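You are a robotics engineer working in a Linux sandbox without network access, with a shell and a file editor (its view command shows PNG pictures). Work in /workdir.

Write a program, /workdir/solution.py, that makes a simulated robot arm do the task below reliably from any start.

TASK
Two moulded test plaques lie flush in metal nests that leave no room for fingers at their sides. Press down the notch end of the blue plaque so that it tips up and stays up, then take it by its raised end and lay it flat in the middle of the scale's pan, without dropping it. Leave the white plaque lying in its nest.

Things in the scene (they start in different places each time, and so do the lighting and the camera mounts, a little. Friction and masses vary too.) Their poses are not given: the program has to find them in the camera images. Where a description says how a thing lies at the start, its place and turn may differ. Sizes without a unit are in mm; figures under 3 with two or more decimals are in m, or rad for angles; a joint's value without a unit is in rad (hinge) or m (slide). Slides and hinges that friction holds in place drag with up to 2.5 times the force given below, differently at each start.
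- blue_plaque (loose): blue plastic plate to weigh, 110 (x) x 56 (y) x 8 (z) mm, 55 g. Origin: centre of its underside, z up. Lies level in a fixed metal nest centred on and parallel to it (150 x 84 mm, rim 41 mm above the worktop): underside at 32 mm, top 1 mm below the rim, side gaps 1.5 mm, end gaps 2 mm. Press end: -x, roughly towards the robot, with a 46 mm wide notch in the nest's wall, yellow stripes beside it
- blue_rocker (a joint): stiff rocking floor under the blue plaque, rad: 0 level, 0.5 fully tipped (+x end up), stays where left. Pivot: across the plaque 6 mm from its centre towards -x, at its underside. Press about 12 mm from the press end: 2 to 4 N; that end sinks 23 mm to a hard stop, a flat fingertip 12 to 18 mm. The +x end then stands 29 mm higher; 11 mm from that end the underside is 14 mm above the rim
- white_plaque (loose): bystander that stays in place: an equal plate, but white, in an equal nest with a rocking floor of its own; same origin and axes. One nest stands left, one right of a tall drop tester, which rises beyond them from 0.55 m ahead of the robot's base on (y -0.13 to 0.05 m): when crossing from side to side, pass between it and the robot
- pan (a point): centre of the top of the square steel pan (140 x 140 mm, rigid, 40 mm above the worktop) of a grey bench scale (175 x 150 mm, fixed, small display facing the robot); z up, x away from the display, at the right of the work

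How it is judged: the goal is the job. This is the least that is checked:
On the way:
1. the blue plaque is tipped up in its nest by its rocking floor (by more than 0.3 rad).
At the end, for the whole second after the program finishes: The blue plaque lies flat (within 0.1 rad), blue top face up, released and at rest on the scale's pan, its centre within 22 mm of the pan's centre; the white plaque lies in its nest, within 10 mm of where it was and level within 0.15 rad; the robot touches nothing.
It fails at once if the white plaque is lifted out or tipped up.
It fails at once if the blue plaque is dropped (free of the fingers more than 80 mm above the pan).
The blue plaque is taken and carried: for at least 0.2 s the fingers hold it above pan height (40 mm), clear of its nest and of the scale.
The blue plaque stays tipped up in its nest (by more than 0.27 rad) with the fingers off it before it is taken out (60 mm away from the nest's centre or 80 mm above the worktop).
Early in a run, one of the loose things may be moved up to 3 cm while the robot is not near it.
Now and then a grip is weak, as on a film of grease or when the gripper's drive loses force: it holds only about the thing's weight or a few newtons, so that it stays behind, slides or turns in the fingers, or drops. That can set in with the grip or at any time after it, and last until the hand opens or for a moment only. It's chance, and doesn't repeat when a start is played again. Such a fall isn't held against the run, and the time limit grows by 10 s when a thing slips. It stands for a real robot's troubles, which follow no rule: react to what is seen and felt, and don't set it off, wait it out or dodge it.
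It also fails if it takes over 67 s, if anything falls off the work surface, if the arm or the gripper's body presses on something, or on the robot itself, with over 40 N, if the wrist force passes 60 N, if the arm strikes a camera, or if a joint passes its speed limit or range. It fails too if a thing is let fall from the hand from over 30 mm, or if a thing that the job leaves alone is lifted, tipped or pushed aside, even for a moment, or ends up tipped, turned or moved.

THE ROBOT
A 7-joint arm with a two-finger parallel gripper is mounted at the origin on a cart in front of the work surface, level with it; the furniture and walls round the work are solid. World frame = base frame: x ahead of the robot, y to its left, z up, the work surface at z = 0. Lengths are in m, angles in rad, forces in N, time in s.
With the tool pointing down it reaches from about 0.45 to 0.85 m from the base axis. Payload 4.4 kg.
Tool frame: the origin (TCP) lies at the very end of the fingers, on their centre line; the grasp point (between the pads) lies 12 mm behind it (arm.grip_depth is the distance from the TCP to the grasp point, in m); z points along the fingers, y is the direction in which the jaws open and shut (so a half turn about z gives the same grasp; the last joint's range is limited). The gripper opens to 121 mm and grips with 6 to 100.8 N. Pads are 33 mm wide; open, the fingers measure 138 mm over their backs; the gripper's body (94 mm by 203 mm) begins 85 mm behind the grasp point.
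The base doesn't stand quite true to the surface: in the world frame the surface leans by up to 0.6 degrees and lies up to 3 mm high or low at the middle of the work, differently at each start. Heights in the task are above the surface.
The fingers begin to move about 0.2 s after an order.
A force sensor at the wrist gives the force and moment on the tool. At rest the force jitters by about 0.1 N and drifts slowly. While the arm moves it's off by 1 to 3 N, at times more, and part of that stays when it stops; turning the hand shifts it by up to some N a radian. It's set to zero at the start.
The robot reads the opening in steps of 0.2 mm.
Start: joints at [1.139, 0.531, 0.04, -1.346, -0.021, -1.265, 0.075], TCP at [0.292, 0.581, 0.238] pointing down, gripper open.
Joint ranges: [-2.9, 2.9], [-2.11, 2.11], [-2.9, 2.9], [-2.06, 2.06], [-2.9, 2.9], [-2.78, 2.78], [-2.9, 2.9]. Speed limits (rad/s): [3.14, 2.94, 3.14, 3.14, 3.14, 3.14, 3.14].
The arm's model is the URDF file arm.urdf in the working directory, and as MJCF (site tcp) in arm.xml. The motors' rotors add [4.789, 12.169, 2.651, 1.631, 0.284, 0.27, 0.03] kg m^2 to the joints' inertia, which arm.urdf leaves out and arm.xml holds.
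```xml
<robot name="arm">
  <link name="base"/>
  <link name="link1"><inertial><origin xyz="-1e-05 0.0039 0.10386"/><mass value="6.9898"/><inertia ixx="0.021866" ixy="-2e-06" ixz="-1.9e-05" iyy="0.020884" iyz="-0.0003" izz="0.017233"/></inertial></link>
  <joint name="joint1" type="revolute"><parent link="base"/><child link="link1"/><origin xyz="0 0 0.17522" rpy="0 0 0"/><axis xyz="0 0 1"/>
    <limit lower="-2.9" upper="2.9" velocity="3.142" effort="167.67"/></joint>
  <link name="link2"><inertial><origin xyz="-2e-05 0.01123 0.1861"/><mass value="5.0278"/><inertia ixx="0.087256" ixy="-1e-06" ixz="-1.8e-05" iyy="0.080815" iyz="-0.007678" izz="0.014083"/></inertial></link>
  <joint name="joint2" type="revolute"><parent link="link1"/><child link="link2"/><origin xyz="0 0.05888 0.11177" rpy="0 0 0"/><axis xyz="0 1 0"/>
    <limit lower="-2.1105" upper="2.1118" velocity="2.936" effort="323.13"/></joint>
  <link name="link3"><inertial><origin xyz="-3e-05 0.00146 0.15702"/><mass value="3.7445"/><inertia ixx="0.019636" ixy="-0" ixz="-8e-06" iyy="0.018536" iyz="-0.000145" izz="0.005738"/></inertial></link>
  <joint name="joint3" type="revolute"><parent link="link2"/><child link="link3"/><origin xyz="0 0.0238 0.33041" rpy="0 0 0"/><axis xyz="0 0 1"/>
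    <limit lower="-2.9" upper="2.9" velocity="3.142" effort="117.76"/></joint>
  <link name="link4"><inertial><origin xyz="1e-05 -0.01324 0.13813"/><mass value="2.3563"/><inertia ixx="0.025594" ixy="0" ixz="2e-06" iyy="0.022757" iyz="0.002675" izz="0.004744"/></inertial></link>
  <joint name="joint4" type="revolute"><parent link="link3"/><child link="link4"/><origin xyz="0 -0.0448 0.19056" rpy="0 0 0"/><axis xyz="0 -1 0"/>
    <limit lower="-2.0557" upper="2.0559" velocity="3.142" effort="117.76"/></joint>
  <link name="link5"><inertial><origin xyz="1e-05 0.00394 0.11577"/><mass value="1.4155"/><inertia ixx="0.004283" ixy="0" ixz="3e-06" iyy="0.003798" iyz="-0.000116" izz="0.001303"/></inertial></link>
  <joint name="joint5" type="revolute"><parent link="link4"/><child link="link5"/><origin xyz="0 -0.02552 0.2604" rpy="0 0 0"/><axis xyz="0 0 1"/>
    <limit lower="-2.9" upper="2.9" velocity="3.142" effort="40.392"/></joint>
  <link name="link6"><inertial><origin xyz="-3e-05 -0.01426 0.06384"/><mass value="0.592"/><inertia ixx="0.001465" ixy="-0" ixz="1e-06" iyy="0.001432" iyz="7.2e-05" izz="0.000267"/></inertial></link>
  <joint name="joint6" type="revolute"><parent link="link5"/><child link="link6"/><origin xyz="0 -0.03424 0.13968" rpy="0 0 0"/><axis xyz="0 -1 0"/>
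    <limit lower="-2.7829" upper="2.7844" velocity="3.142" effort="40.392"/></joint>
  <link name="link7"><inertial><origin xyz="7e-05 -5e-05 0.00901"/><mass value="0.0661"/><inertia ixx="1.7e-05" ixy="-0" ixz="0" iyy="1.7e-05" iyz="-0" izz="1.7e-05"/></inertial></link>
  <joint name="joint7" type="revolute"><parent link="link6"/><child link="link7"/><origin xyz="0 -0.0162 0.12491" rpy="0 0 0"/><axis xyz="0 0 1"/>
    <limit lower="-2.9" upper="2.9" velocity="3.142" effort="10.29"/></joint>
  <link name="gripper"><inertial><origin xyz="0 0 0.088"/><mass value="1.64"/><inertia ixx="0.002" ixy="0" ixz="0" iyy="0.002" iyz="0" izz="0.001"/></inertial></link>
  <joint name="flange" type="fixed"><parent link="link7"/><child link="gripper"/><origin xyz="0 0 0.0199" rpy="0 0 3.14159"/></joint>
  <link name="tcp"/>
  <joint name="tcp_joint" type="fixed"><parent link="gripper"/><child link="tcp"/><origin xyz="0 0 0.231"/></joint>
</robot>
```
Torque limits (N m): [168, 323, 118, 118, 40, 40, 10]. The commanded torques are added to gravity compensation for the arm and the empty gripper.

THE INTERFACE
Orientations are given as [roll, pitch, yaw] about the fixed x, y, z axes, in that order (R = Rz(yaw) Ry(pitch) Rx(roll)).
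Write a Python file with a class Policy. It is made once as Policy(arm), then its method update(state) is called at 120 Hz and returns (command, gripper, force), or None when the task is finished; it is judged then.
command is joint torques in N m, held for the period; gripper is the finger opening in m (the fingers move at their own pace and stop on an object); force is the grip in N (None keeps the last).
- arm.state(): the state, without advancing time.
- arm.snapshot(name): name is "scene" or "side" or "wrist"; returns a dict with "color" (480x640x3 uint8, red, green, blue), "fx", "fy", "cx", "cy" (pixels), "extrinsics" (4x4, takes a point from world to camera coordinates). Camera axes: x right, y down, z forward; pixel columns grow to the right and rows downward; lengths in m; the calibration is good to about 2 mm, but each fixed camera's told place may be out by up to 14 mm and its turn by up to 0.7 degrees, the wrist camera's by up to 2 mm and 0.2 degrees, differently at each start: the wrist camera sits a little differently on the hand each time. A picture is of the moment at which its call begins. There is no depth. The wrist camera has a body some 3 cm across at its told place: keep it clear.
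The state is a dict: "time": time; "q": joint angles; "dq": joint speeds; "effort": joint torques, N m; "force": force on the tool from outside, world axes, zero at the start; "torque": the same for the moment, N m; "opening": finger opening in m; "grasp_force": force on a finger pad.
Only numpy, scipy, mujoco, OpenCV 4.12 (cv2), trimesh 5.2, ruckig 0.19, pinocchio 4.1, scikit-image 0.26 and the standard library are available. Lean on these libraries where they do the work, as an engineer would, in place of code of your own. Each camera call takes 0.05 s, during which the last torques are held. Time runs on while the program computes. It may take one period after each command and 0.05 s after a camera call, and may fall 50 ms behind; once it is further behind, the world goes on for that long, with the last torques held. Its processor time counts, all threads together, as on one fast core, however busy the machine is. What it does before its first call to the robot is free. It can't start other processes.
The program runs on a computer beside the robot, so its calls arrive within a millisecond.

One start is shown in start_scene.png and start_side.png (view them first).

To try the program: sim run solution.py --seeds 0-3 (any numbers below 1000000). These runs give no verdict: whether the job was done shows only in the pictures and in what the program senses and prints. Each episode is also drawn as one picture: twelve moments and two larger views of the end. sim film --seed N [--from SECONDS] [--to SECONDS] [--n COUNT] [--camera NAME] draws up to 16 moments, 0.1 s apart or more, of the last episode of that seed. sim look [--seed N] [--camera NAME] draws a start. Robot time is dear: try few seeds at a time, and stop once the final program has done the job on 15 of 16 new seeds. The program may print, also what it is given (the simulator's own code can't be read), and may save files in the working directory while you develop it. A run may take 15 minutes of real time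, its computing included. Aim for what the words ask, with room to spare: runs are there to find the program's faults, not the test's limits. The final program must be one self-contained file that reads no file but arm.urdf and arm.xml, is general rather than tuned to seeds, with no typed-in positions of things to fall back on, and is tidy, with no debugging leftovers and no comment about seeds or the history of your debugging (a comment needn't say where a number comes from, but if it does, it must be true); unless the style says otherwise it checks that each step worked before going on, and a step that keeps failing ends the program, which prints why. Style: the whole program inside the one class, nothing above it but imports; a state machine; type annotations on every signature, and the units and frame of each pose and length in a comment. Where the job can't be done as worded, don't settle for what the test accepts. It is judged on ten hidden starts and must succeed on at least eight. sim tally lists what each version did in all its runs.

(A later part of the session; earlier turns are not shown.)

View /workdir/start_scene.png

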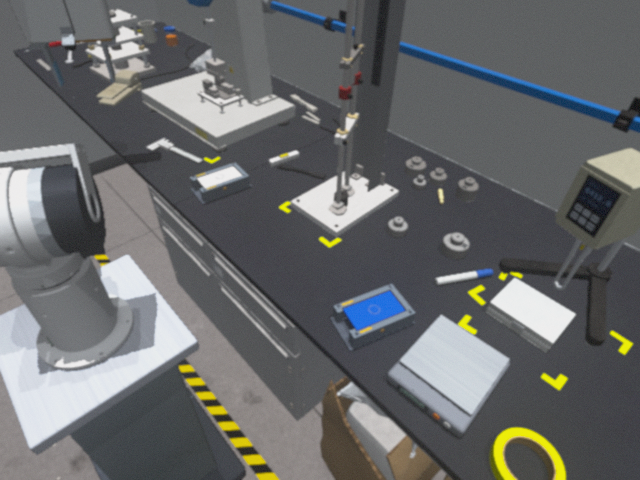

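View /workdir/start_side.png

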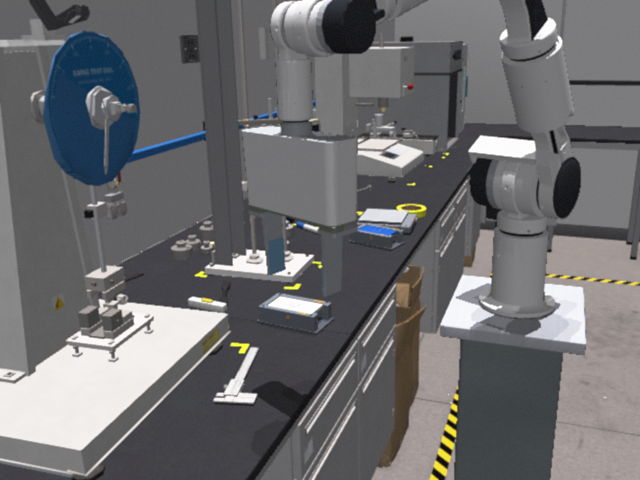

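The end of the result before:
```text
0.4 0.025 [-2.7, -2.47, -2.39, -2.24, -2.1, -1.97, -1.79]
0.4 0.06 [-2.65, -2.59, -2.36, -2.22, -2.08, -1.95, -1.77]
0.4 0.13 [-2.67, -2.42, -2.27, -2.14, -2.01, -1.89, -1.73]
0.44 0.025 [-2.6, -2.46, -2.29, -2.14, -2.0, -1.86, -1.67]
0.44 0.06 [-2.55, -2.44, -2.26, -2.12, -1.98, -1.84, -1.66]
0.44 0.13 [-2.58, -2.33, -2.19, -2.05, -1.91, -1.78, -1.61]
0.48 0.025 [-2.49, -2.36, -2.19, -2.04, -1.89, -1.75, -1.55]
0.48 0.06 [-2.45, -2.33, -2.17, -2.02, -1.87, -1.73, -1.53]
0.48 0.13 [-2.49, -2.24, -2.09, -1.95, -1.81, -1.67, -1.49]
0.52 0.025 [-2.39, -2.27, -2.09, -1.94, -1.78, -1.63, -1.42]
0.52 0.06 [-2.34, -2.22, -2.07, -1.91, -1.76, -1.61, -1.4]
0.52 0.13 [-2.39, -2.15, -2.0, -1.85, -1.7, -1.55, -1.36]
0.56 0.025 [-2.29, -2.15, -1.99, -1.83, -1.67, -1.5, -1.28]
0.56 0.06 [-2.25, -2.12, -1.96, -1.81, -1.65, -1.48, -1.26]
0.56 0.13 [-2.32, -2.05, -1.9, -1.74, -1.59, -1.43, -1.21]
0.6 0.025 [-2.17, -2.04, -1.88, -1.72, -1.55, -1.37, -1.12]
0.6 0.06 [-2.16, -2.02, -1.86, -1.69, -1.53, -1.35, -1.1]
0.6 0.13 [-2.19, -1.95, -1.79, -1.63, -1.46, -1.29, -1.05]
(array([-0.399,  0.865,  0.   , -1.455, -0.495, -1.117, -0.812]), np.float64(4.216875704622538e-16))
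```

```bash
cd /workdir; cat > explore.py <<'E'
import numpy as np, mujoco, cv2, pickle, os, time
from scipy.spatial.transform import Rotation, Slerp
from scipy.interpolate import CubicSpline
class Policy:
    DT=1/120
    def __init__(s, arm):
        s.arm=arm; s.m=mujoco.MjModel.from_xml_path('arm.xml'); s.m.opt.gravity[:]=0; s.d=mujoco.MjData(s.m)
        s.g=s.run(); s.q=None; s.open=.12; s.I=np.zeros(7); s.log=[]; s.pics=[]; s.M=np.zeros((7,7)); s.quiet=False; s.hold=np.zeros(7)
    def fk(s,q):
        s.d.qpos[:]=q; mujoco.mj_kinematics(s.m,s.d); T=np.eye(4);T[:3,:3]=s.d.site_xmat[0].reshape(3,3);T[:3,3]=s.d.site_xpos[0];return T
    def pose(s,p,y,t):
        T=np.eye(4);T[:3,:3]=Rotation.from_euler('ZY',[y,t]).as_matrix()@np.diag([1,-1,-1.]);T[:3,3]=p;return T
    def ik(s,T,q):
        J=np.zeros((7,7));J[6,2]=1
        for i in range(50):
            C=s.fk(q);mujoco.mj_comPos(s.m,s.d);mujoco.mj_jacSite(s.m,s.d,J[:3],J[3:6],0)
            e=np.r_[T[:3,3]-C[:3,3],cv2.Rodrigues(T[:3,:3]@C[:3,:3].T)[0].ravel(),-q[2]]
            if abs(e).max()<2e-5:break
            d=np.linalg.solve(J,e);q=q+d*min(1,.3/abs(d).max())
        return q
    def update(s,st):
        s.st=st
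        if s.q is None: s.q=st['q'].copy(); s.dq=np.zeros(7); s.ddq=np.zeros(7)
        try: next(s.g)
        except StopIteration:
            pickle.dump((s.log,s.pics),open(f'/workdir/data/e{len(os.listdir("/workdir/data")):02d}.pkl','wb')); return None
        st=s.st
        s.d.qpos[:]=st['q'];s.d.qvel[:]=s.dq;mujoco.mj_forward(s.m,s.d);mujoco.mj_fullM(s.m,s.d,s.M) if False else None
        e=s.q-st['q'];w=25
        s.I=np.clip(s.I+e*s.DT*w*w*6,-8,8)
        a=s.ddq+w*w*e+2*w*(s.dq-st['dq'])+s.I
        tau=np.zeros(7);mujoco.mj_mulM(s.m,s.d,tau,a);tau+=s.d.qfrc_bias
        s.hold+=.2*(tau-s.hold)
        if s.quiet: tau=s.hold.copy()
        s.log.append(np.r_[st['time'],st['q'],s.q,tau,st['force'],st['torque'],st['opening'],st['grasp_force'],s.fk(st['q'])[:3,3],s.fk(s.q)[:3,3]])
        return tau,s.open,20
    def wait(s,t):
        t0=s.st['time']
        while s.st['time']<t0+t: yield
    def go(s,qs,T,stop=None):
        Q=np.array([s.q]+qs);sp=CubicSpline(np.linspace(0,1,len(Q)),Q,bc_type='natural');t=0
        while t<1:
            t=min(1,t+s.DT/T);u=t**3*(10-15*t+6*t*t);du=30*t*t*(1-t)**2/T;ddu=60*t*(1-t)*(1-2*t)/T/T
            s.q=sp(u);s.dq=sp(u,1)*du;s.ddq=sp(u,2)*du*du+sp(u,1)*ddu
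            if stop and stop(): s.dq=s.dq*0;s.ddq=s.ddq*0;return
            yield
    def line(s,T,dur,stop=None):
        A=s.fk(s.q);sl=Slerp([0,1],Rotation.from_matrix([A[:3,:3],T[:3,:3]]));q=s.q;qs=[]
        for u in np.linspace(0,1,6)[1:]:
            B=np.eye(4);B[:3,:3]=sl(u).as_matrix();B[:3,3]=A[:3,3]*(1-u)+T[:3,3]*u;q=s.ik(B,q);qs.append(q)
        yield from s.go(qs,dur,stop)
    def snap(s,names=('wrist',)):
        yield from s.wait(.3)
        s.quiet=True;yield
        d={n:s.arm.snapshot(n) for n in names};d['state']=s.st;d['T']=s.fk(s.st['q']);s.pics.append(d);s.quiet=False;s.st=s.arm.state()
        return d
    def blue(s,c):
        h=cv2.cvtColor(c['color'],cv2.COLOR_RGB2HSV);m=cv2.inRange(h,(100,160,70),(125,255,255))
        best=None
        for k in cv2.findContours(m,0,1)[0]:
            uv=k[:,0].astype(float);T=np.linalg.inv(c['extrinsics'])
            d=np.c_[(uv[:,0]-c['cx'])/c['fx'],(uv[:,1]-c['cy'])/c['fy'],np.ones(len(uv))]@T[:3,:3].T
            P=T[:3,3]+d*((.04-T[2,3])/d[:,2])[:,None]
            ce,(w,l),a=cv2.minAreaRect(P[:,:2].astype('f4'));a=np.radians(a)
            if w<l:w,l,a=l,w,a+np.pi/2
            e=abs(w-.11)+abs(l-.056)
            if best is None or e<best[0]:best=(e,np.r_[ce,0],(a+np.pi/2)%np.pi-np.pi/2,w,l)
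        print(best);return best[1],best[2]
    def run(s):
        d=yield from s.snap(('scene',));p,y=s.blue(d['scene'])
        gate=lambda b:s.ik(s.pose([.42*np.cos(b),.42*np.sin(b),.15],b,.15),s.q)
        yield from s.go([gate(.5),gate(0),gate(-.5),s.ik(s.pose([.44,-.42,.16],-.3,0),s.q)],3.5)
        yield from s.snap(('wrist','scene'))
        x=np.array([np.cos(y),np.sin(y),0]);Z=np.array([0,0,1.])
        L=s.pose(p-.045*x+.12*Z,y,.15)
        yield from s.go([gate(-.5),gate(0),gate(.4),s.ik(L,s.q)] if p[1]>0 else [s.ik(L,s.q)],3 if p[1]>0 else 1.5)
        d=yield from s.snap(('wrist','scene'));p,y=s.blue(d['wrist']);x=np.array([np.cos(y),np.sin(y),0])
        s.open=0
        yield from s.line(s.pose(p-.056*x+.06*Z,y,.15),1.3)
        yield from s.snap(('wrist','scene','side'))
        f0=s.st['force'][2]
        yield from s.line(s.pose(p-.056*x+.015*Z,y,.15),3,lambda:s.st['force'][2]-f0>10)
        print(s.fk(s.st['q'])[:3,3],s.st['force'])
        yield from s.line(L,1.2)
        s.open=.12
        yield from s.wait(1)
        yield from s.snap(('wrist','scene','side'))
        yield from s.line(s.pose(p+.025*x+.11*Z,y,0),1.2)
        yield from s.snap(('wrist','scene','side'))
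        yield from s.line(s.pose(p+.025*x+.055*Z,y,0),1.2)
        yield from s.snap(('wrist','scene','side'))
        s.open=0.0
        yield from s.wait(1)
        yield from s.snap(('wrist','scene','side'))
        yield from s.line(s.pose(p+.045*x+.115*Z,y,0),1.2)
        yield from s.snap(('wrist','scene','side'))
        yield from s.line(s.pose(p+.0*x+.115*Z,y,0.5),1.5)
        yield from s.snap(('wrist','scene','side'))
E
sim run explore.py --seeds 1; ls data
```

```text
seed 1: ran (23.87 s)
  peaks (forces smoothed over 0.04 s; joint_speed as a share of its limit): {'wrist_N': 8.18, 'joint_speed': 0.42}
  printed:
    (0.0059046982824802405, array([0.4666892 , 0.29333577, 0.        ]), np.float64(0.08428879050727733), 0.11188355088233948, 0.05197885259985924)
    (0.000502231061458587, array([0.46400979, 0.29618993, 0.        ]), np.float64(0.09232508715605148), 0.10961587727069855, 0.056118108332157135)
    [0.40846264 0.29105781 0.02434834] [-5.14105272 -0.58610066 10.13674215]
seed 1 drawn, picture: /workdir/pics/film_4_1.png
1 run
e03.pkl
p00.pkl
p01.pkl
p02.pkl
```

```bash
cd /workdir; cat > v.py <<'E'
import pickle,numpy as np,cv2
np.set_printoptions(precision=4,suppress=True,linewidth=170)
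log,pics=pickle.load(open('data/e03.pkl','rb'));L=np.array(log)
W=[p['wrist']['color'][:340,:,::-1] for p in pics[1:]]
cv2.imwrite('m.png',np.vstack([np.hstack(W[i:i+3]) for i in (0,3,6)]))
S=[cv2.resize(p['side']['color'][200:380,180:420,::-1],None,fx=2.5,fy=2.5) for p in pics[3:9]]
cv2.imwrite('m2.png',np.vstack([np.hstack(S[i:i+3]) for i in (0,3)]))
for r in L[::24]: print(round(r[0],2),(r[8:15]-r[1:8])*1e3,r[22:25].round(1),r[28:30],r[32].round(4),((r[33:36]-r[30:33])*1e3).round(1))
E
python v.py
```

View /workdir/m.png

View /workdir/m2.png

```text
0.0 [0. 0. 0. 0. 0. 0. 0.] [0. 0. 0.] [0.1211 0.    ] 0.2378 [0. 0. 0.]
0.2 [-0.0004  0.0138  0.0378 -0.0094 -0.019   0.0038  0.0313] [-0.1 -0.1 -0.1] [0.1211 0.    ] 0.2378 [-0.  0. -0.]
0.45 [-0.3248 -0.1353 -0.0302 -0.5592  0.0456  0.2666 -0.0274] [-0.4  0.6  0.4] [0.1201 0.    ] 0.2378 [ 0.1 -0.3 -0.1]
0.65 [-0.2416 -0.2377 -0.5021 -0.6455  0.9755  2.0527  0.0605] [-0.9  1.3 -0.3] [0.1201 0.    ] 0.2352 [ 0.2  0.3 -0.1]
0.85 [-0.046  -0.0279 -0.1865 -0.0872  1.218   0.5109  0.3557] [-1.   0.9 -0.2] [0.1201 0.    ] 0.2267 [-0.2  0.2 -0.1]
1.05 [-0.0578 -0.0724  0.0452 -0.0227  0.1742  0.1758  0.8269] [-1.5  1.   1.7] [0.1201 0.    ] 0.2105 [-0.   0.1  0. ]
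1.25 [-0.1261 -0.0176  0.0955 -0.0451 -0.0307  0.2672  1.078 ] [-0.2  0.8  0.2] [0.1201 0.    ] 0.188 [ 0.1  0.  -0. ]
1.45 [-0.1901 -0.0069  0.0368 -0.0507  0.0545  0.0805 -0.0611] [ 1.   0.5 -0.8] [0.1201 0.    ] 0.1642 [ 0. -0. -0.]
1.65 [-0.1836  0.0882 -0.0992  0.1186 -0.0536 -0.2264 -5.157 ] [-3.4  0.4 -0.8] [0.1201 0.    ] 0.1476 [ 0.  -0.1  0. ]
1.85 [ 0.0046  0.4304  0.0962  1.1973 -0.1543 -1.3821 -3.436 ] [-2.9  0.1  2.2] [0.1201 0.    ] 0.1442 [0.2 0.1 0.2]
2.05 [-0.1118  0.2648  1.3387  1.1427 -2.1541 -3.8171  3.9335] [-1.3  0.8  0.7] [0.1201 0.    ] 0.1485 [-0.5 -0.2  0.4]
2.25 [-0.0208 -0.5109  0.3821 -1.4044 -1.6495  0.5356  8.3594] [-0.7 -0.2 -0.2] [0.1201 0.    ] 0.1512 [-0.6 -0.3 -0.1]
2.45 [ 0.0116  0.0059 -0.183  -0.7468 -0.0186  3.3852 -1.6064] [-4.5 -1.5  0.8] [0.1201 0.    ] 0.1504 [ 0.7 -0.3 -0.4]
2.65 [  0.2144   0.4191  -0.8118   1.2569   0.4403   0.8887 -11.4709] [-5.6  0.9  0.8] [0.1201 0.    ] 0.1503 [ 0.8 -0.5  0.1]
2.85 [ 0.2765  0.0874 -0.7089  0.5847  0.1006 -3.3573 -2.9604] [-4.2  0.4  0.1] [0.1201 0.    ] 0.1527 [-0.9  0.4  0.3]
3.05 [ 0.115   0.021  -0.0028  0.1148  0.0412 -1.2735  0.4449] [-4.6 -1.1 -0.6] [0.1201 0.    ] 0.1558 [-0.3  0.3  0.1]
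3.25 [ 0.1366 -0.0327  0.1283 -0.0637 -0.057  -0.0069  1.2212] [-3.9  0.4 -0.7] [0.1201 0.    ] 0.1581 [ 0.1  0.1 -0. ]
3.45 [ 0.0601  0.0315  0.2038 -0.004  -0.0963  0.1525  1.3696] [-4.3  0.   0.4] [0.1201 0.    ] 0.1594 [ 0.1  0.  -0. ]
3.65 [-0.0019 -0.0447  0.2223 -0.095  -0.1157 -0.0317  1.1964] [-4.3 -0.1 -0.3] [0.1201 0.    ] 0.1599 [ 0.   0.1 -0. ]
3.85 [-0.0462  0.0523  0.2372 -0.0831 -0.0918 -0.0449  0.7216] [-4.2  0.6  0.1] [0.1201 0.    ] 0.1601 [ 0.   0.1 -0.1]
4.05 [-0.0003 -0.0357  0.2109 -0.1611 -0.0785 -0.0045  0.7297] [-4.5  0.6 -0.2] [0.1201 0.    ] 0.16 [ 0.   0.1 -0. ]
4.35 [ 0.1941 -0.2482  0.1581 -0.4787 -0.126   0.1651  1.2159] [-4.5  0.5 -0.1] [0.1201 0.    ] 0.16 [-0.   0.2 -0. ]
4.55 [ 0.5269 -0.3627 -0.0198 -1.0685  0.387   1.3737  8.9225] [-3.4 -0.3  0.3] [0.1201 0.    ] 0.1599 [ 0.2  0.4 -0.2]
4.75 [ 0.0357 -0.0354 -0.0747 -0.3115  1.9813  3.1735  3.5547] [-3.8 -0.5  0.4] [0.1201 0.    ] 0.1588 [ 1.1 -0.1 -0.2]
4.95 [ 0.1148 -0.0157 -0.1112 -0.0208  0.7204  0.8248  1.3577] [-5.2 -1.2 -0.1] [0.1201 0.    ] 0.1565 [ 0.4  0.  -0. ]
5.15 [ 0.1388  0.0549 -0.1106  0.0349 -0.0947 -0.0526  0.8326] [-4.8 -0.7  0.5] [0.1201 0.    ] 0.1532 [-0. -0. -0.]
5.35 [ 0.2585  0.022  -0.0688  0.0178 -0.0998 -0.0913 -1.0479] [-6.9 -1.2  0.3] [0.1201 0.    ] 0.1499 [-0.   0.1  0. ]
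5.55 [ 0.1918  0.3119 -0.1329  0.8475  0.0271 -0.6156 -3.5958] [-3.1 -1.3  0.7] [0.1201 0.    ] 0.1486 [ 0.3 -0.   0.1]
5.75 [  0.1976   0.3759  -0.1737   1.1872  -2.0764  -2.1982 -11.0729] [-0.9  2.6 -0.7] [0.1201 0.    ] 0.1495 [-0.  -0.7  0.3]
5.95 [ 0.0363 -0.4886 -0.1923 -1.258  -1.4791 -1.5443 -0.7559] [-2.7  1.  -0.2] [0.1201 0.    ] 0.1518 [-1.1 -0.9  0. ]
6.15 [-0.1916  0.428  -0.1641  0.9093  2.5533 -0.7127 12.9438] [-2.5  0.2  0.3] [0.1201 0.    ] 0.1508 [-0.2  0.7  0. ]
6.35 [-0.2806  0.1685 -0.1688  0.8134  1.8764 -0.4884  6.5765] [-2.8  0.2 -0.4] [0.1201 0.    ] 0.1443 [-0.   0.5  0.1]
6.55 [-0.0848  0.0767 -0.1518  0.1251  0.1124  0.0095  0.1564] [-2.5  0.8  0.8] [0.1201 0.    ] 0.1351 [ 0.1 -0.  -0. ]
6.75 [-0.0374  0.0506 -0.1852 -0.0072 -0.0963  0.0382 -1.4689] [-2.  -0.2  0.1] [0.1201 0.    ] 0.1268 [ 0.1 -0.1 -0. ]
6.95 [ 0.0306 -0.0631 -0.0967 -0.0084  0.0211  0.0519 -1.6783] [-3.   0.1  0.4] [0.1201 0.    ] 0.1218 [ 0. -0.  0.]
7.15 [ 0.0093  0.0164  0.0603 -0.0924  0.0196  0.072  -1.2295] [-3.  -0.2 -0. ] [0.1201 0.    ] 0.1201 [-0.  0. -0.]
7.35 [-0.0476 -0.1407  0.0723 -0.1326 -0.0551  0.0827 -0.8341] [-3.2 -0.8  0. ] [0.1201 0.    ] 0.12 [-0. -0.  0.]
7.55 [-0.0482 -0.0691  0.0423 -0.0979 -0.0687  0.0901 -0.811 ] [-3.  -0.6  0.2] [0.1201 0.    ] 0.12 [ 0. -0.  0.]
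7.85 [ 0.1137  0.1365  0.0895 -1.2489 -0.033   2.5834 -0.9958] [-2.9 -0.   0.8] [0.1201 0.    ] 0.1195 [ 0.1  0.1 -0.5]
8.05 [ 0.0043 -0.0201  0.0903 -0.7198  0.0257  2.4941 -1.8831] [-3.3 -0.   0.3] [0.1008 0.    ] 0.1119 [ 0.4  0.3 -0.3]
8.25 [-0.038  -0.015   0.0675 -0.0603 -0.0143  0.231  -3.7327] [-3.3 -0.1  0.3] [0.0681 0.    ] 0.0972 [ 0.  0. -0.]
8.45 [ 0.0745 -0.0011  0.0751  0.0048 -0.0046 -0.1065 -3.7473] [-2.6 -0.3 -0.3] [0.035 0.   ] 0.0801 [-0.1  0.   0. ]
8.65 [ 0.0467 -0.0538  0.0646 -0.0007  0.068  -0.0051 -0.302 ] [-3.  -0.5 -0.2] [0.0037 0.    ] 0.0666 [-0.   0.1  0. ]
8.85 [-0.0221 -0.073   0.0595  0.0517 -0.0045 -0.0948  0.2907] [-2.8 -0.4 -0.2] [0.0005 0.    ] 0.0605 [0. 0. 0.]
9.05 [-0.0569 -0.0314  0.0419  0.0386 -0.0424 -0.0985  0.1819] [-2.7 -0.4  0.5] [0.0005 0.    ] 0.06 [ 0. -0.  0.]
9.25 [-0.0912 -0.0447  0.0764  0.0367 -0.0758 -0.0986  0.1923] [-2.7 -0.4  0.3] [0.0005 0.    ] 0.06 [ 0. -0.  0.]
9.6 [-0.1026  0.0223  0.0713  0.0289 -0.0894  0.002   0.1641] [-2.9 -0.4  0.3] [0.0005 0.    ] 0.06 [ 0. -0. -0.]
9.8 [-0.0986  0.0196  0.0486 -0.1345  0.0245  0.0689  0.0509] [-3.  -0.5  0.6] [0.0005 0.    ] 0.0594 [-0.  -0.1 -0. ]
10.0 [-0.0878 -0.0359  0.0555  0.0141  0.2188  0.0223 -0.4029] [-2.9 -0.4  0.1] [0.0005 0.    ] 0.0579 [-0.   0.1  0. ]
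10.2 [-0.1034 -0.0326  0.0557 -0.0823  0.0828  0.0258 -0.5349] [-2.7 -0.3  0.7] [0.0005 0.    ] 0.0553 [-0. -0. -0.]
10.4 [-0.1221 -0.0193  0.0379 -0.0431 -0.0475 -0.0243  0.2576] [-2.6 -0.3  0.3] [0.0005 0.    ] 0.0516 [ 0.  -0.1  0. ]
10.6 [-0.1072  0.0593  0.0672 -0.0638  0.0856  0.0434  0.033 ] [-2.1 -0.3  0.4] [0.0005 0.    ] 0.047 [-0.  -0.  -0.1]
10.8 [-0.1377  0.0575  0.0709 -0.0265  0.0006  0.2895 -0.0217] [-4.  -0.2  2.8] [0.0005 1.2463] 0.0417 [ 0.1  0.  -0.1]
11.0 [-0.1248  0.0028  0.0524 -0.0342 -0.2821  1.1256  0.0718] [-4.2 -0.8  2.6] [0.0005 1.2987] 0.0362 [ 0.4  0.1 -0.1]
11.2 [-0.1627  0.0393  0.0651  0.0944 -0.1876  0.5418 -0.0373] [-4.2 -0.4  2.8] [0.0005 1.2707] 0.0306 [ 0.3  0.1 -0. ]
11.4 [-0.0073 -0.0174  0.0734 -0.171   0.4685 -0.5048 -0.1677] [-3.2 -0.4  2.2] [0.0005 1.1045] 0.0256 [-0.4 -0.  -0. ]
11.6 [-0.0498 -0.4484  0.0438  1.1097 -0.5757 -2.8241  0.4779] [-3.8 -0.5 -0.5] [0.0005 0.0433] 0.0252 [-0.1 -0.2  0.6]
11.8 [ 0.1259 -0.2422  0.0514  0.9255 -2.3137 -4.0416  3.613 ] [-2.4 -0.  -0.3] [0.0005 0.    ] 0.0383 [-0.4 -0.8  0.5]
12.0 [ 0.0274 -0.0951  0.0696  0.0834 -0.5181 -0.4709  7.1511] [-1.9 -1.2 -0.4] [0.0005 0.    ] 0.0646 [-0.  -0.1  0.1]
12.2 [ 0.0096  0.0143  0.0657 -0.0548  0.1255  0.1856  1.4605] [-3.   0.4  0.9] [0.0005 0.    ] 0.0937 [-0.   0.1 -0. ]
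12.4 [-0.0408  0.0133  0.0673  0.0357  0.0647  0.2116 -0.3834] [-2.6 -0.7  1.3] [0.0005 0.    ] 0.1138 [ 0.1  0.1 -0. ]
12.6 [ 0.0106 -0.0131  0.0673 -0.0221  0.0366  0.2181 -0.2197] [-2.8 -0.3  0.5] [0.0005 0.    ] 0.1199 [ 0.   0.1 -0. ]
12.8 [ 0.0559  0.0736  0.1014 -0.0184  0.0381  0.2931 -0.2271] [-2.9 -0.1  0.3] [0.0005 0.    ] 0.1201 [ 0.   0.1 -0.1]
13.0 [ 0.063   0.0991  0.0205 -0.0827 -0.0157  0.2809 -0.2126] [-2.9 -0.5  0.3] [0.0158 0.    ] 0.1201 [ 0.   0.  -0.1]
13.2 [ 0.0532  0.0736  0.0022 -0.1056  0.054   0.2732 -0.2182] [-2.9 -0.5  0.3] [0.0483 0.    ] 0.1201 [-0.   0.  -0.1]
13.4 [ 0.0714  0.1124 -0.0575 -0.0684  0.0261  0.2891 -0.2078] [-2.9 -0.3  0.3] [0.0812 0.    ] 0.1201 [ 0.   0.  -0.1]
13.6 [ 0.0578  0.079  -0.0522 -0.1026  0.017   0.2592 -0.187 ] [-2.9 -0.2  0.3] [0.1141 0.    ] 0.1201 [ 0.   0.  -0.1]
13.8 [ 0.0782  0.1177  0.002  -0.1064  0.0315  0.2946 -0.2121] [-2.9 -0.3  0.3] [0.1199 0.    ] 0.1201 [-0.   0.1 -0.1]
14.15 [ 0.0398  0.0801 -0.0444 -0.0701  0.0307  0.2897 -0.2388] [-2.8 -0.3  0.2] [0.1201 0.    ] 0.1201 [ 0.   0.  -0.1]
14.35 [-0.1688  0.0573 -0.0158  0.3386 -0.2316  1.844   1.3066] [-3.5 -0.7  0.5] [0.1201 0.    ] 0.1195 [ 0.8  0.4 -0. ]
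14.55 [-0.2075 -0.0587 -0.0479  0.0614  0.0459  0.496   0.734 ] [-3.6 -0.2  0.1] [0.1201 0.    ] 0.1176 [0.3 0.  0. ]
14.75 [-0.1027  0.0111 -0.0579 -0.016  -0.0042  0.0035  0.113 ] [-2.7 -0.6 -0.4] [0.1201 0.    ] 0.1146 [ 0.  -0.1 -0. ]
14.95 [-0.0137 -0.005  -0.0571  0.0181 -0.0623 -0.0116 -0.0626] [-3.3 -0.9 -0.2] [0.1201 0.    ] 0.1118 [ 0. -0.  0.]
15.15 [ 0.01    0.004  -0.043  -0.0145  0.057  -0.122  -0.1669] [-2.7 -0.6 -0.1] [0.1201 0.    ] 0.1102 [-0. -0. -0.]
15.35 [-0.0018 -0.0134 -0.0722  0.016   0.0598 -0.1283 -0.226 ] [-3.2 -0.3 -0.1] [0.1201 0.    ] 0.11 [-0. -0.  0.]
15.55 [ 0.0358 -0.0835 -0.0687 -0.0339  0.0932 -0.1355 -0.2251] [-3.3 -0.5 -0.1] [0.1201 0.    ] 0.11 [-0.1 -0.   0. ]
15.9 [ 0.0566  0.0445 -0.0361 -0.4123  0.1012  0.3873 -0.1824] [-3.2 -0.5 -0.1] [0.1201 0.    ] 0.1098 [-0.1 -0.  -0.2]
16.1 [ 0.0254 -0.0189 -0.0458 -0.9922  0.1011  0.6802 -0.2044] [-3.5 -0.8  0.3] [0.1201 0.    ] 0.1042 [-0.3 -0.2 -0.3]
16.3 [ 0.0598  0.0642 -0.0608 -0.0942  0.0777  0.2579 -0.1944] [-3.1  0.1  0.3] [0.1201 0.    ] 0.0903 [ 0.   0.  -0.1]
16.5 [ 0.0627  0.0516 -0.042   0.1016  0.1114 -0.0181 -0.22  ] [-3.2 -0.5  0. ] [0.1201 0.    ] 0.0734 [ 0.   0.1 -0. ]
16.7 [ 0.0615 -0.0502 -0.0504  0.0412  0.0431 -0.1043 -0.2115] [-3.4 -0.4 -0.5] [0.1201 0.    ] 0.0603 [-0.  0.  0.]
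16.9 [ 0.0786  0.0342 -0.0776 -0.0066  0.0706 -0.0617 -0.2184] [-3.1 -0.5 -0.3] [0.1201 0.    ] 0.0552 [-0. -0. -0.]
17.1 [ 0.0371 -0.0545 -0.0474 -0.0022  0.0947 -0.1603 -0.2007] [-3.3 -0.4  0.1] [0.1201 0.    ] 0.055 [-0.1 -0.   0. ]
17.3 [ 0.0996 -0.0389 -0.0409  0.0395  0.0701 -0.134  -0.2133] [-3.4 -0.3  0.1] [0.1201 0.    ] 0.055 [-0.  0.  0.]
17.65 [ 0.0487 -0.044  -0.0699  0.095   0.0952 -0.1372 -0.212 ] [-3.3 -0.5  0. ] [0.1201 0.    ] 0.0549 [0.  0.  0.1]
17.85 [ 0.074  -0.0714 -0.0577  0.0874  0.077  -0.1534 -0.2343] [-3.1 -0.4  0.1] [0.0968 0.    ] 0.0549 [-0.   0.   0.1]
18.05 [ 0.0621 -0.0802 -0.0497  0.0564  0.1077 -0.1212 -0.2359] [-3.2 -0.4  0.2] [0.0639 0.    ] 0.0549 [-0.   0.   0.1]
18.25 [ 0.0665 -0.0549  0.0261  0.1169  0.8342 -0.078  -0.1935] [-3.  -2.3  1.3] [ 0.0556 20.002 ] 0.055 [-0.1  0.2  0. ]
18.45 [ 0.0606 -0.0378  0.0572  0.1256  0.8306 -0.1031 -0.1641] [-3.2 -2.   1.1] [ 0.0556 20.0009] 0.055 [-0.1  0.3  0. ]
18.65 [ 0.1128 -0.0403  0.0438  0.1102  0.8141 -0.0932 -0.2046] [-2.8 -1.9  0.2] [0.056  3.7217] 0.055 [-0.2  0.3  0. ]
19.0 [ 0.0024 -0.122   0.0776  0.3874  0.799  -0.5619 -0.2812] [-3.2 -2.  -0.2] [0.056  3.1434] 0.055 [-0.1  0.2  0.1]
19.2 [-0.8036 -0.0407  0.0229  0.9725  0.3753 -2.3093 -1.7795] [-3.5 -1.6 -1.3] [ 0.0555 19.9852] 0.0601 [-0.  -0.4  0.3]
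19.4 [-0.3279 -0.0085  0.0415 -0.0653 -0.8491 -1.2517 -5.502 ] [-2.9 -0.9 -0.8] [ 0.0555 19.975 ] 0.0743 [-0.2 -0.6  0. ]
19.6 [-0.0256 -0.0193  0.0118 -0.0509 -0.851  -0.1219 -1.846 ] [-3.2 -0.6  0. ] [ 0.0555 19.9744] 0.0927 [ 0.1 -0.2  0. ]
19.8 [-0.0131  0.0777  0.0434 -0.049  -0.8589  0.1249  0.2761] [-2.6 -1.2 -0.1] [ 0.0555 19.9753] 0.1079 [ 0.2 -0.2 -0. ]
20.0 [ 0.0925 -0.0524  0.0038 -0.0758 -0.8822  0.0886  0.2161] [-3.2 -0.2 -0.1] [ 0.0555 19.9745] 0.1145 [ 0.1 -0.2  0. ]
20.2 [ 0.1169  0.0354  0.0416 -0.0508 -0.8674  0.1104  0.1034] [-3.2 -0.5 -0.5] [ 0.0555 19.9753] 0.115 [ 0.1 -0.1 -0. ]
20.4 [ 0.0867  0.0887  0.0165 -0.0552 -0.4447  0.1555  0.1168] [-3.5 -0.5 -0.7] [ 0.0555 19.9752] 0.1151 [ 0.1 -0.  -0.1]
20.75 [-0.2146  0.4717  0.0325  0.2172  2.4769 -0.2993 -0.4031] [-3.  -0.5 -0.2] [ 0.0555 19.9747] 0.1153 [-0.5  0.5 -0.3]
20.95 [-0.083   0.1679  0.035   0.2323  1.6347 -0.2804 -0.6687] [-3.3 -0.7 -0.5] [ 0.0555 19.9753] 0.1149 [-0.3  0.4 -0.1]
21.15 [-0.0103  0.0039 -0.0089  0.0821  0.0631 -0.4917 -0.5131] [-2.7 -0.2 -0.8] [ 0.0555 19.9749] 0.115 [-0.1 -0.1  0. ]
21.35 [ 0.073  -0.0164  0.0231  0.0551 -0.0695 -0.2981  0.1907] [-2.8 -0.4 -0.4] [ 0.0555 19.9749] 0.1149 [-0.1 -0.   0. ]
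21.55 [ 0.0673  0.0129  0.0361 -0.034  -0.1561 -0.0295  0.4456] [-2.3  0.1  0.1] [ 0.0555 19.9758] 0.115 [-0. -0. -0.]
21.75 [ 0.0066  0.0236  0.0167 -0.0774 -0.1205  0.3468  0.4315] [-1.7 -0.5 -0.1] [ 0.0555 19.9757] 0.115 [ 0.1  0.  -0.1]
21.95 [ 0.0052 -0.0126  0.0352 -0.0954 -0.1352  0.3388  0.2205] [-1.6 -0.1 -0.3] [ 0.0555 19.9758] 0.1151 [ 0.1  0.  -0.1]
22.15 [ 0.0728 -0.0205  0.0068 -0.0801 -0.1302  0.3378  0.1723] [-1.7 -0.4  0.1] [ 0.0555 19.9757] 0.1151 [ 0.1  0.  -0.1]
22.35 [ 0.1369 -0.0852  0.0239 -0.0995 -0.1023  0.3179  0.1391] [-1.8 -0.4  0.1] [ 0.0555 19.9756] 0.115 [ 0.   0.1 -0. ]
```

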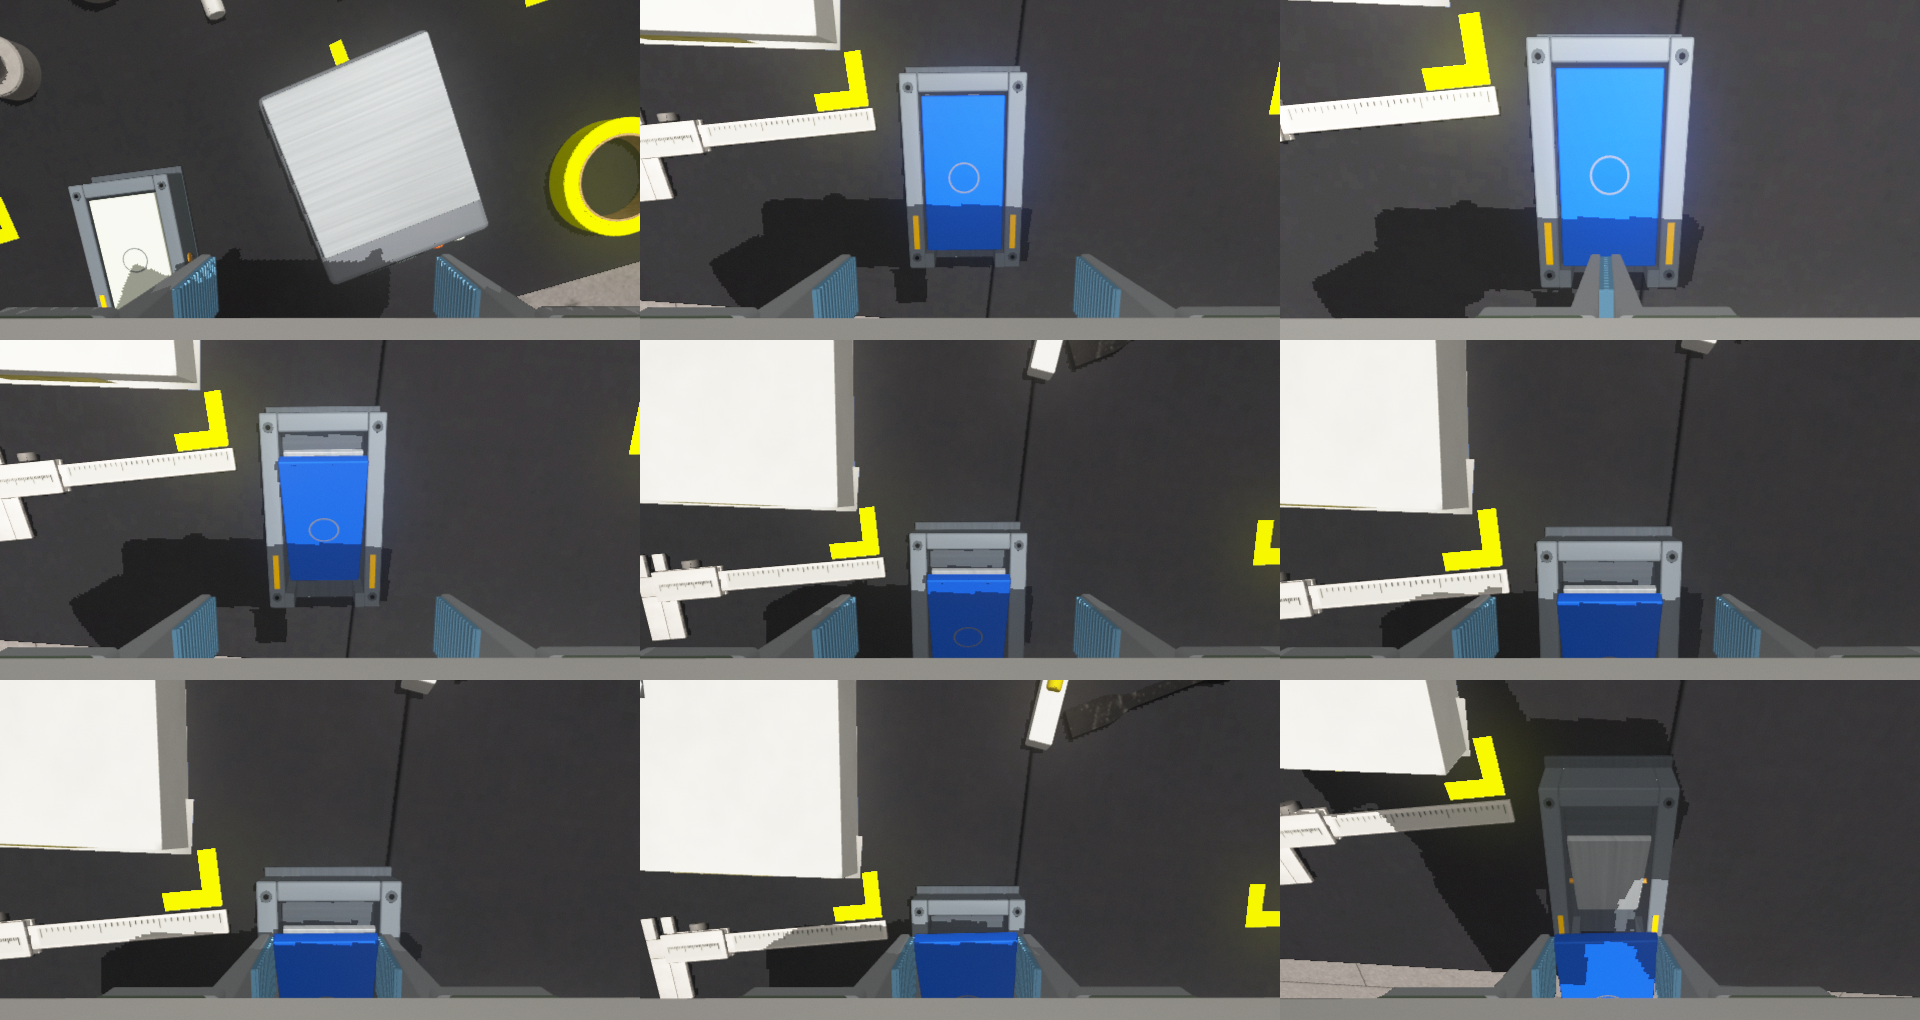

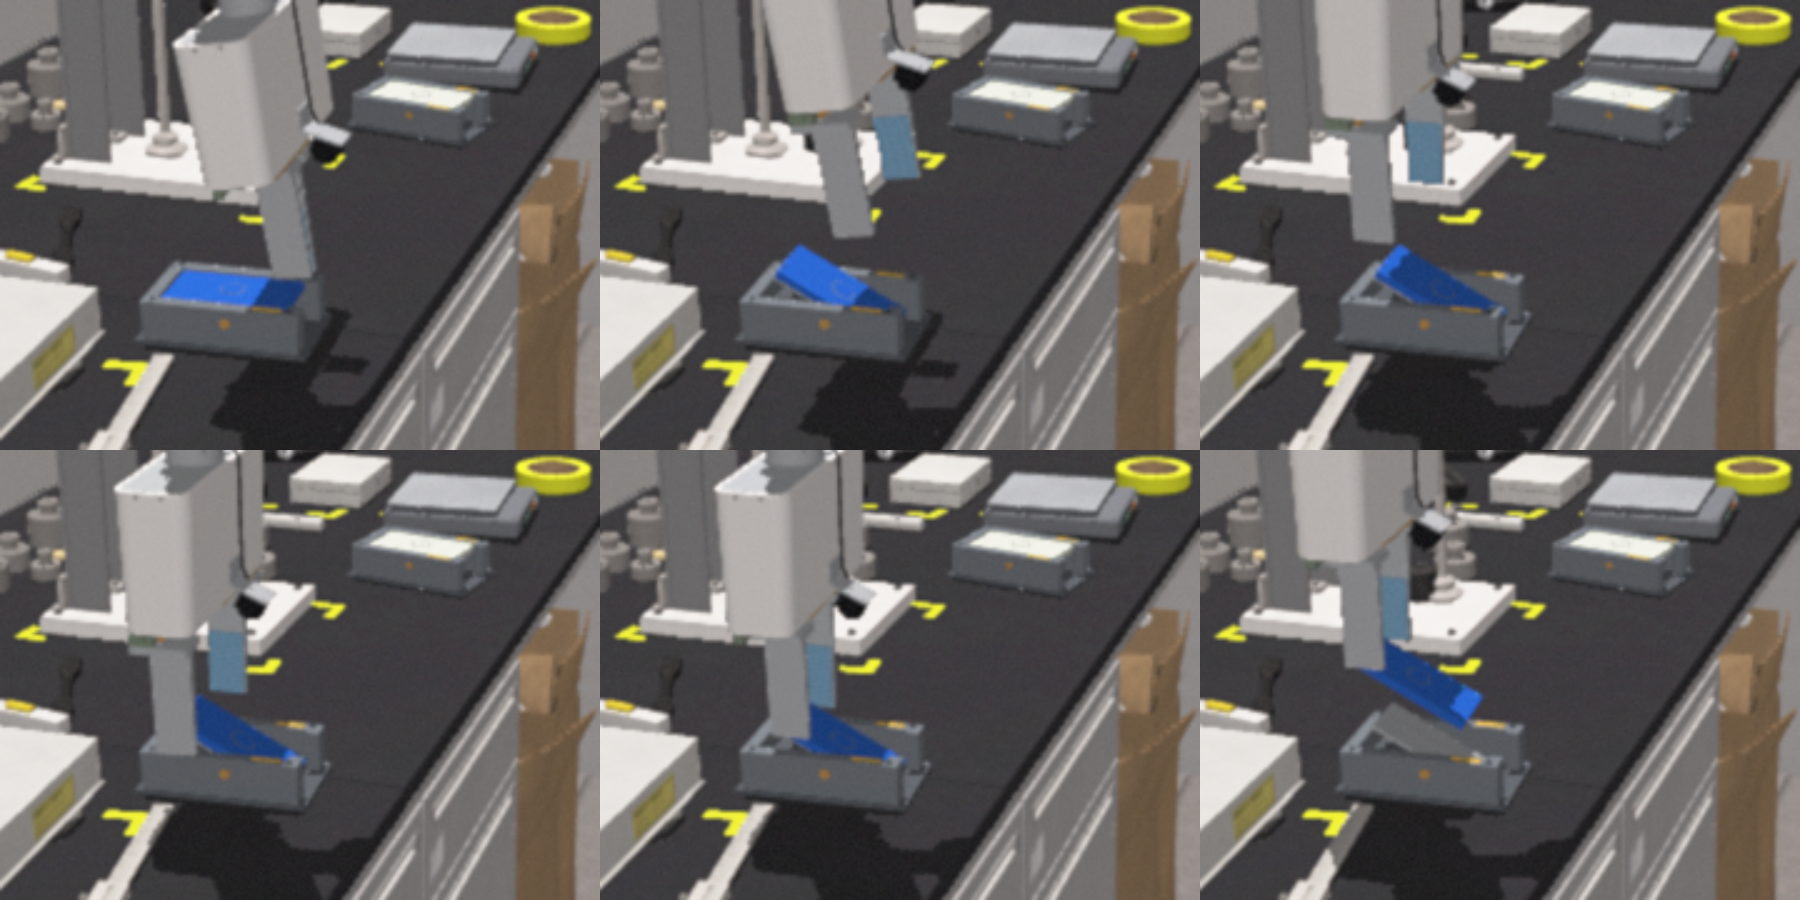

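```bash
cd /workdir; cat > v.py <<'E'
import pickle,numpy as np,cv2
np.set_printoptions(precision=4,suppress=True,linewidth=170)
log,pics=pickle.load(open('data/e03.pkl','rb'));L=np.array(log)
for r in L[(L[:,0]>18.05)&(L[:,0]<19.3)][::4]: print(round(r[0],2),r[22:25].round(1),r[28:30])
for r in L[(L[:,0]>11.35)&(L[:,0]<11.6)][::2]: print(round(r[0],2),r[22:25].round(1),r[28:33])
for k,pts in ((2,[(320,130),(320,235),(195,290),(270,130)]),(3,[(330,100),(330,235),(326,300)]),(7,[(320,290),(265,290),(320,258)])):
    im=pics[k]['wrist']['color'];h=cv2.cvtColor(im,cv2.COLOR_RGB2HSV)
    for u,v in pts: print(k,im[v,u],h[v,u])
a=[cv2.resize(pics[k]['wrist']['color'][y:y+h,220:430,::-1],None,fx=4,fy=4,interpolation=0) for k,y,h in ((4,50,230),(7,90,230))]
cv2.imwrite('m.png',np.hstack(a))
cv2.imwrite('m2.png',np.hstack([pics[k]['scene']['color'][...,::-1] for k in (1,9)]))
E
python v.py
```

View /workdir/m.png

View /workdir/m2.png

```text
18.06 [-3.1 -0.4  0.2] [0.0625 0.    ]
18.09 [-2.7 -1.   0.4] [0.057  0.0952]
18.12 [-2.4 -3.   1.5] [ 0.0556 20.0074]
18.16 [-3.2 -2.2  1.2] [ 0.0556 20.0014]
18.19 [-3.1 -2.2  1.2] [ 0.0556 20.0019]
18.23 [-3.1 -2.2  1.2] [ 0.0556 20.0016]
18.26 [-3.  -2.2  1.2] [ 0.0556 20.0017]
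18.29 [-3.1 -2.3  1.1] [ 0.0556 20.0015]
18.32 [-3.2 -2.2  1.2] [ 0.0556 20.0012]
18.36 [-3.1 -2.1  1. ] [ 0.0556 20.0014]
18.39 [-2.9 -2.2  0.9] [ 0.0556 20.0018]
18.42 [-3.1 -2.1  1.2] [ 0.0556 20.0012]
18.46 [-3.1 -2.3  1.2] [ 0.0556 20.0016]
18.49 [-3.1 -2.1  1.1] [ 0.0556 20.0012]
18.52 [-3.  -2.1  1.1] [ 0.0556 20.0011]
18.56 [-3.1 -2.3  0.8] [ 0.0556 20.0012]
18.59 [-2.9 -2.1  0.7] [ 0.0556 14.921 ]
18.62 [-2.9 -2.1  0.4] [0.056  5.1065]
18.66 [-2.8 -2.   0.3] [0.056  3.5407]
18.69 [-2.6 -2.   0.3] [0.056  3.2388]
18.73 [-2.9 -1.9  0.2] [0.056  3.1674]
18.76 [-2.8 -2.1  0.3] [0.056  3.1495]
18.94 [-2.8 -2.   0.3] [0.056  3.1433]
18.98 [-2.9 -2.1  0.2] [0.056  3.1438]
19.01 [-3.2 -2.  -0.2] [0.056  3.1423]
19.04 [-3.5 -2.1 -0.2] [0.056  3.1436]
19.08 [-3.5 -2.3 -0.8] [0.056  3.1442]
19.11 [-3.2 -1.8 -0.8] [0.056  3.1375]
19.14 [-3.4 -2.3 -0.8] [ 0.0555 20.1401]
19.18 [-3.8 -1.8 -0.9] [ 0.0555 19.9868]
19.21 [-3.3 -1.6 -1. ] [ 0.0555 19.9846]
19.24 [-2.9 -1.1 -1.1] [ 0.0555 19.9819]
19.27 [-2.9 -1.  -1.3] [ 0.0555 19.9771]
11.36 [-3.2 -0.6  2.5] [0.0005 1.1197 0.4085 0.291  0.0266]
11.38 [-3.1 -0.4  2.8] [0.0005 1.1138 0.4086 0.2911 0.0262]
11.39 [-3.1 -0.6  2.2] [0.0005 1.1114 0.4086 0.2911 0.0258]
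11.41 [-3.3 -0.6  1.9] [0.0005 1.1032 0.4086 0.2911 0.0254]
11.42 [-3.2 -0.3  2.1] [0.0005 1.089  0.4086 0.2911 0.025 ]
11.44 [-4.5 -0.9  6.3] [0.0005 3.3656 0.4086 0.2911 0.0246]
11.46 [-5.1 -0.6 10.1] [0.0005 5.0283 0.4085 0.2911 0.0243]
11.48 [-6.9 -1.1  9. ] [0.0005 5.4625 0.4083 0.291  0.0242]
11.49 [-5.9 -1.4  8.5] [0.0005 4.3522 0.4083 0.291  0.0242]
11.51 [-5.4 -1.4  8.5] [0.0005 4.3238 0.4082 0.291  0.0242]
11.52 [-5.7 -1.5  6.6] [0.0005 3.7013 0.4082 0.2911 0.0243]
11.54 [-5.7 -1.4  5. ] [0.0005 2.855  0.4082 0.291  0.0244]
11.56 [-5.4 -1.3  2.7] [0.0005 1.8304 0.4082 0.291  0.0245]
11.58 [-4.8 -0.7  1.1] [0.0005 0.9352 0.4083 0.291  0.0247]
11.59 [-3.9 -0.8  0.1] [0.0005 0.2608 0.4084 0.2911 0.025 ]
2 [ 53 148 252] [106 201 252]
2 [ 25  72 160] [110 215 160]
2 [ 78 117 140] [101 113 140]
2 [170 179 192] [108  29 192]
3 [ 63 176 255] [102 192 255]
3 [ 32  87 193] [110 213 193]
3 [106 156 184] [101 108 184]
7 [ 22  60 132] [110 213 132]
7 [ 64  97 116] [101 114 116]
7 [ 31  90 200] [110 215 200]
```

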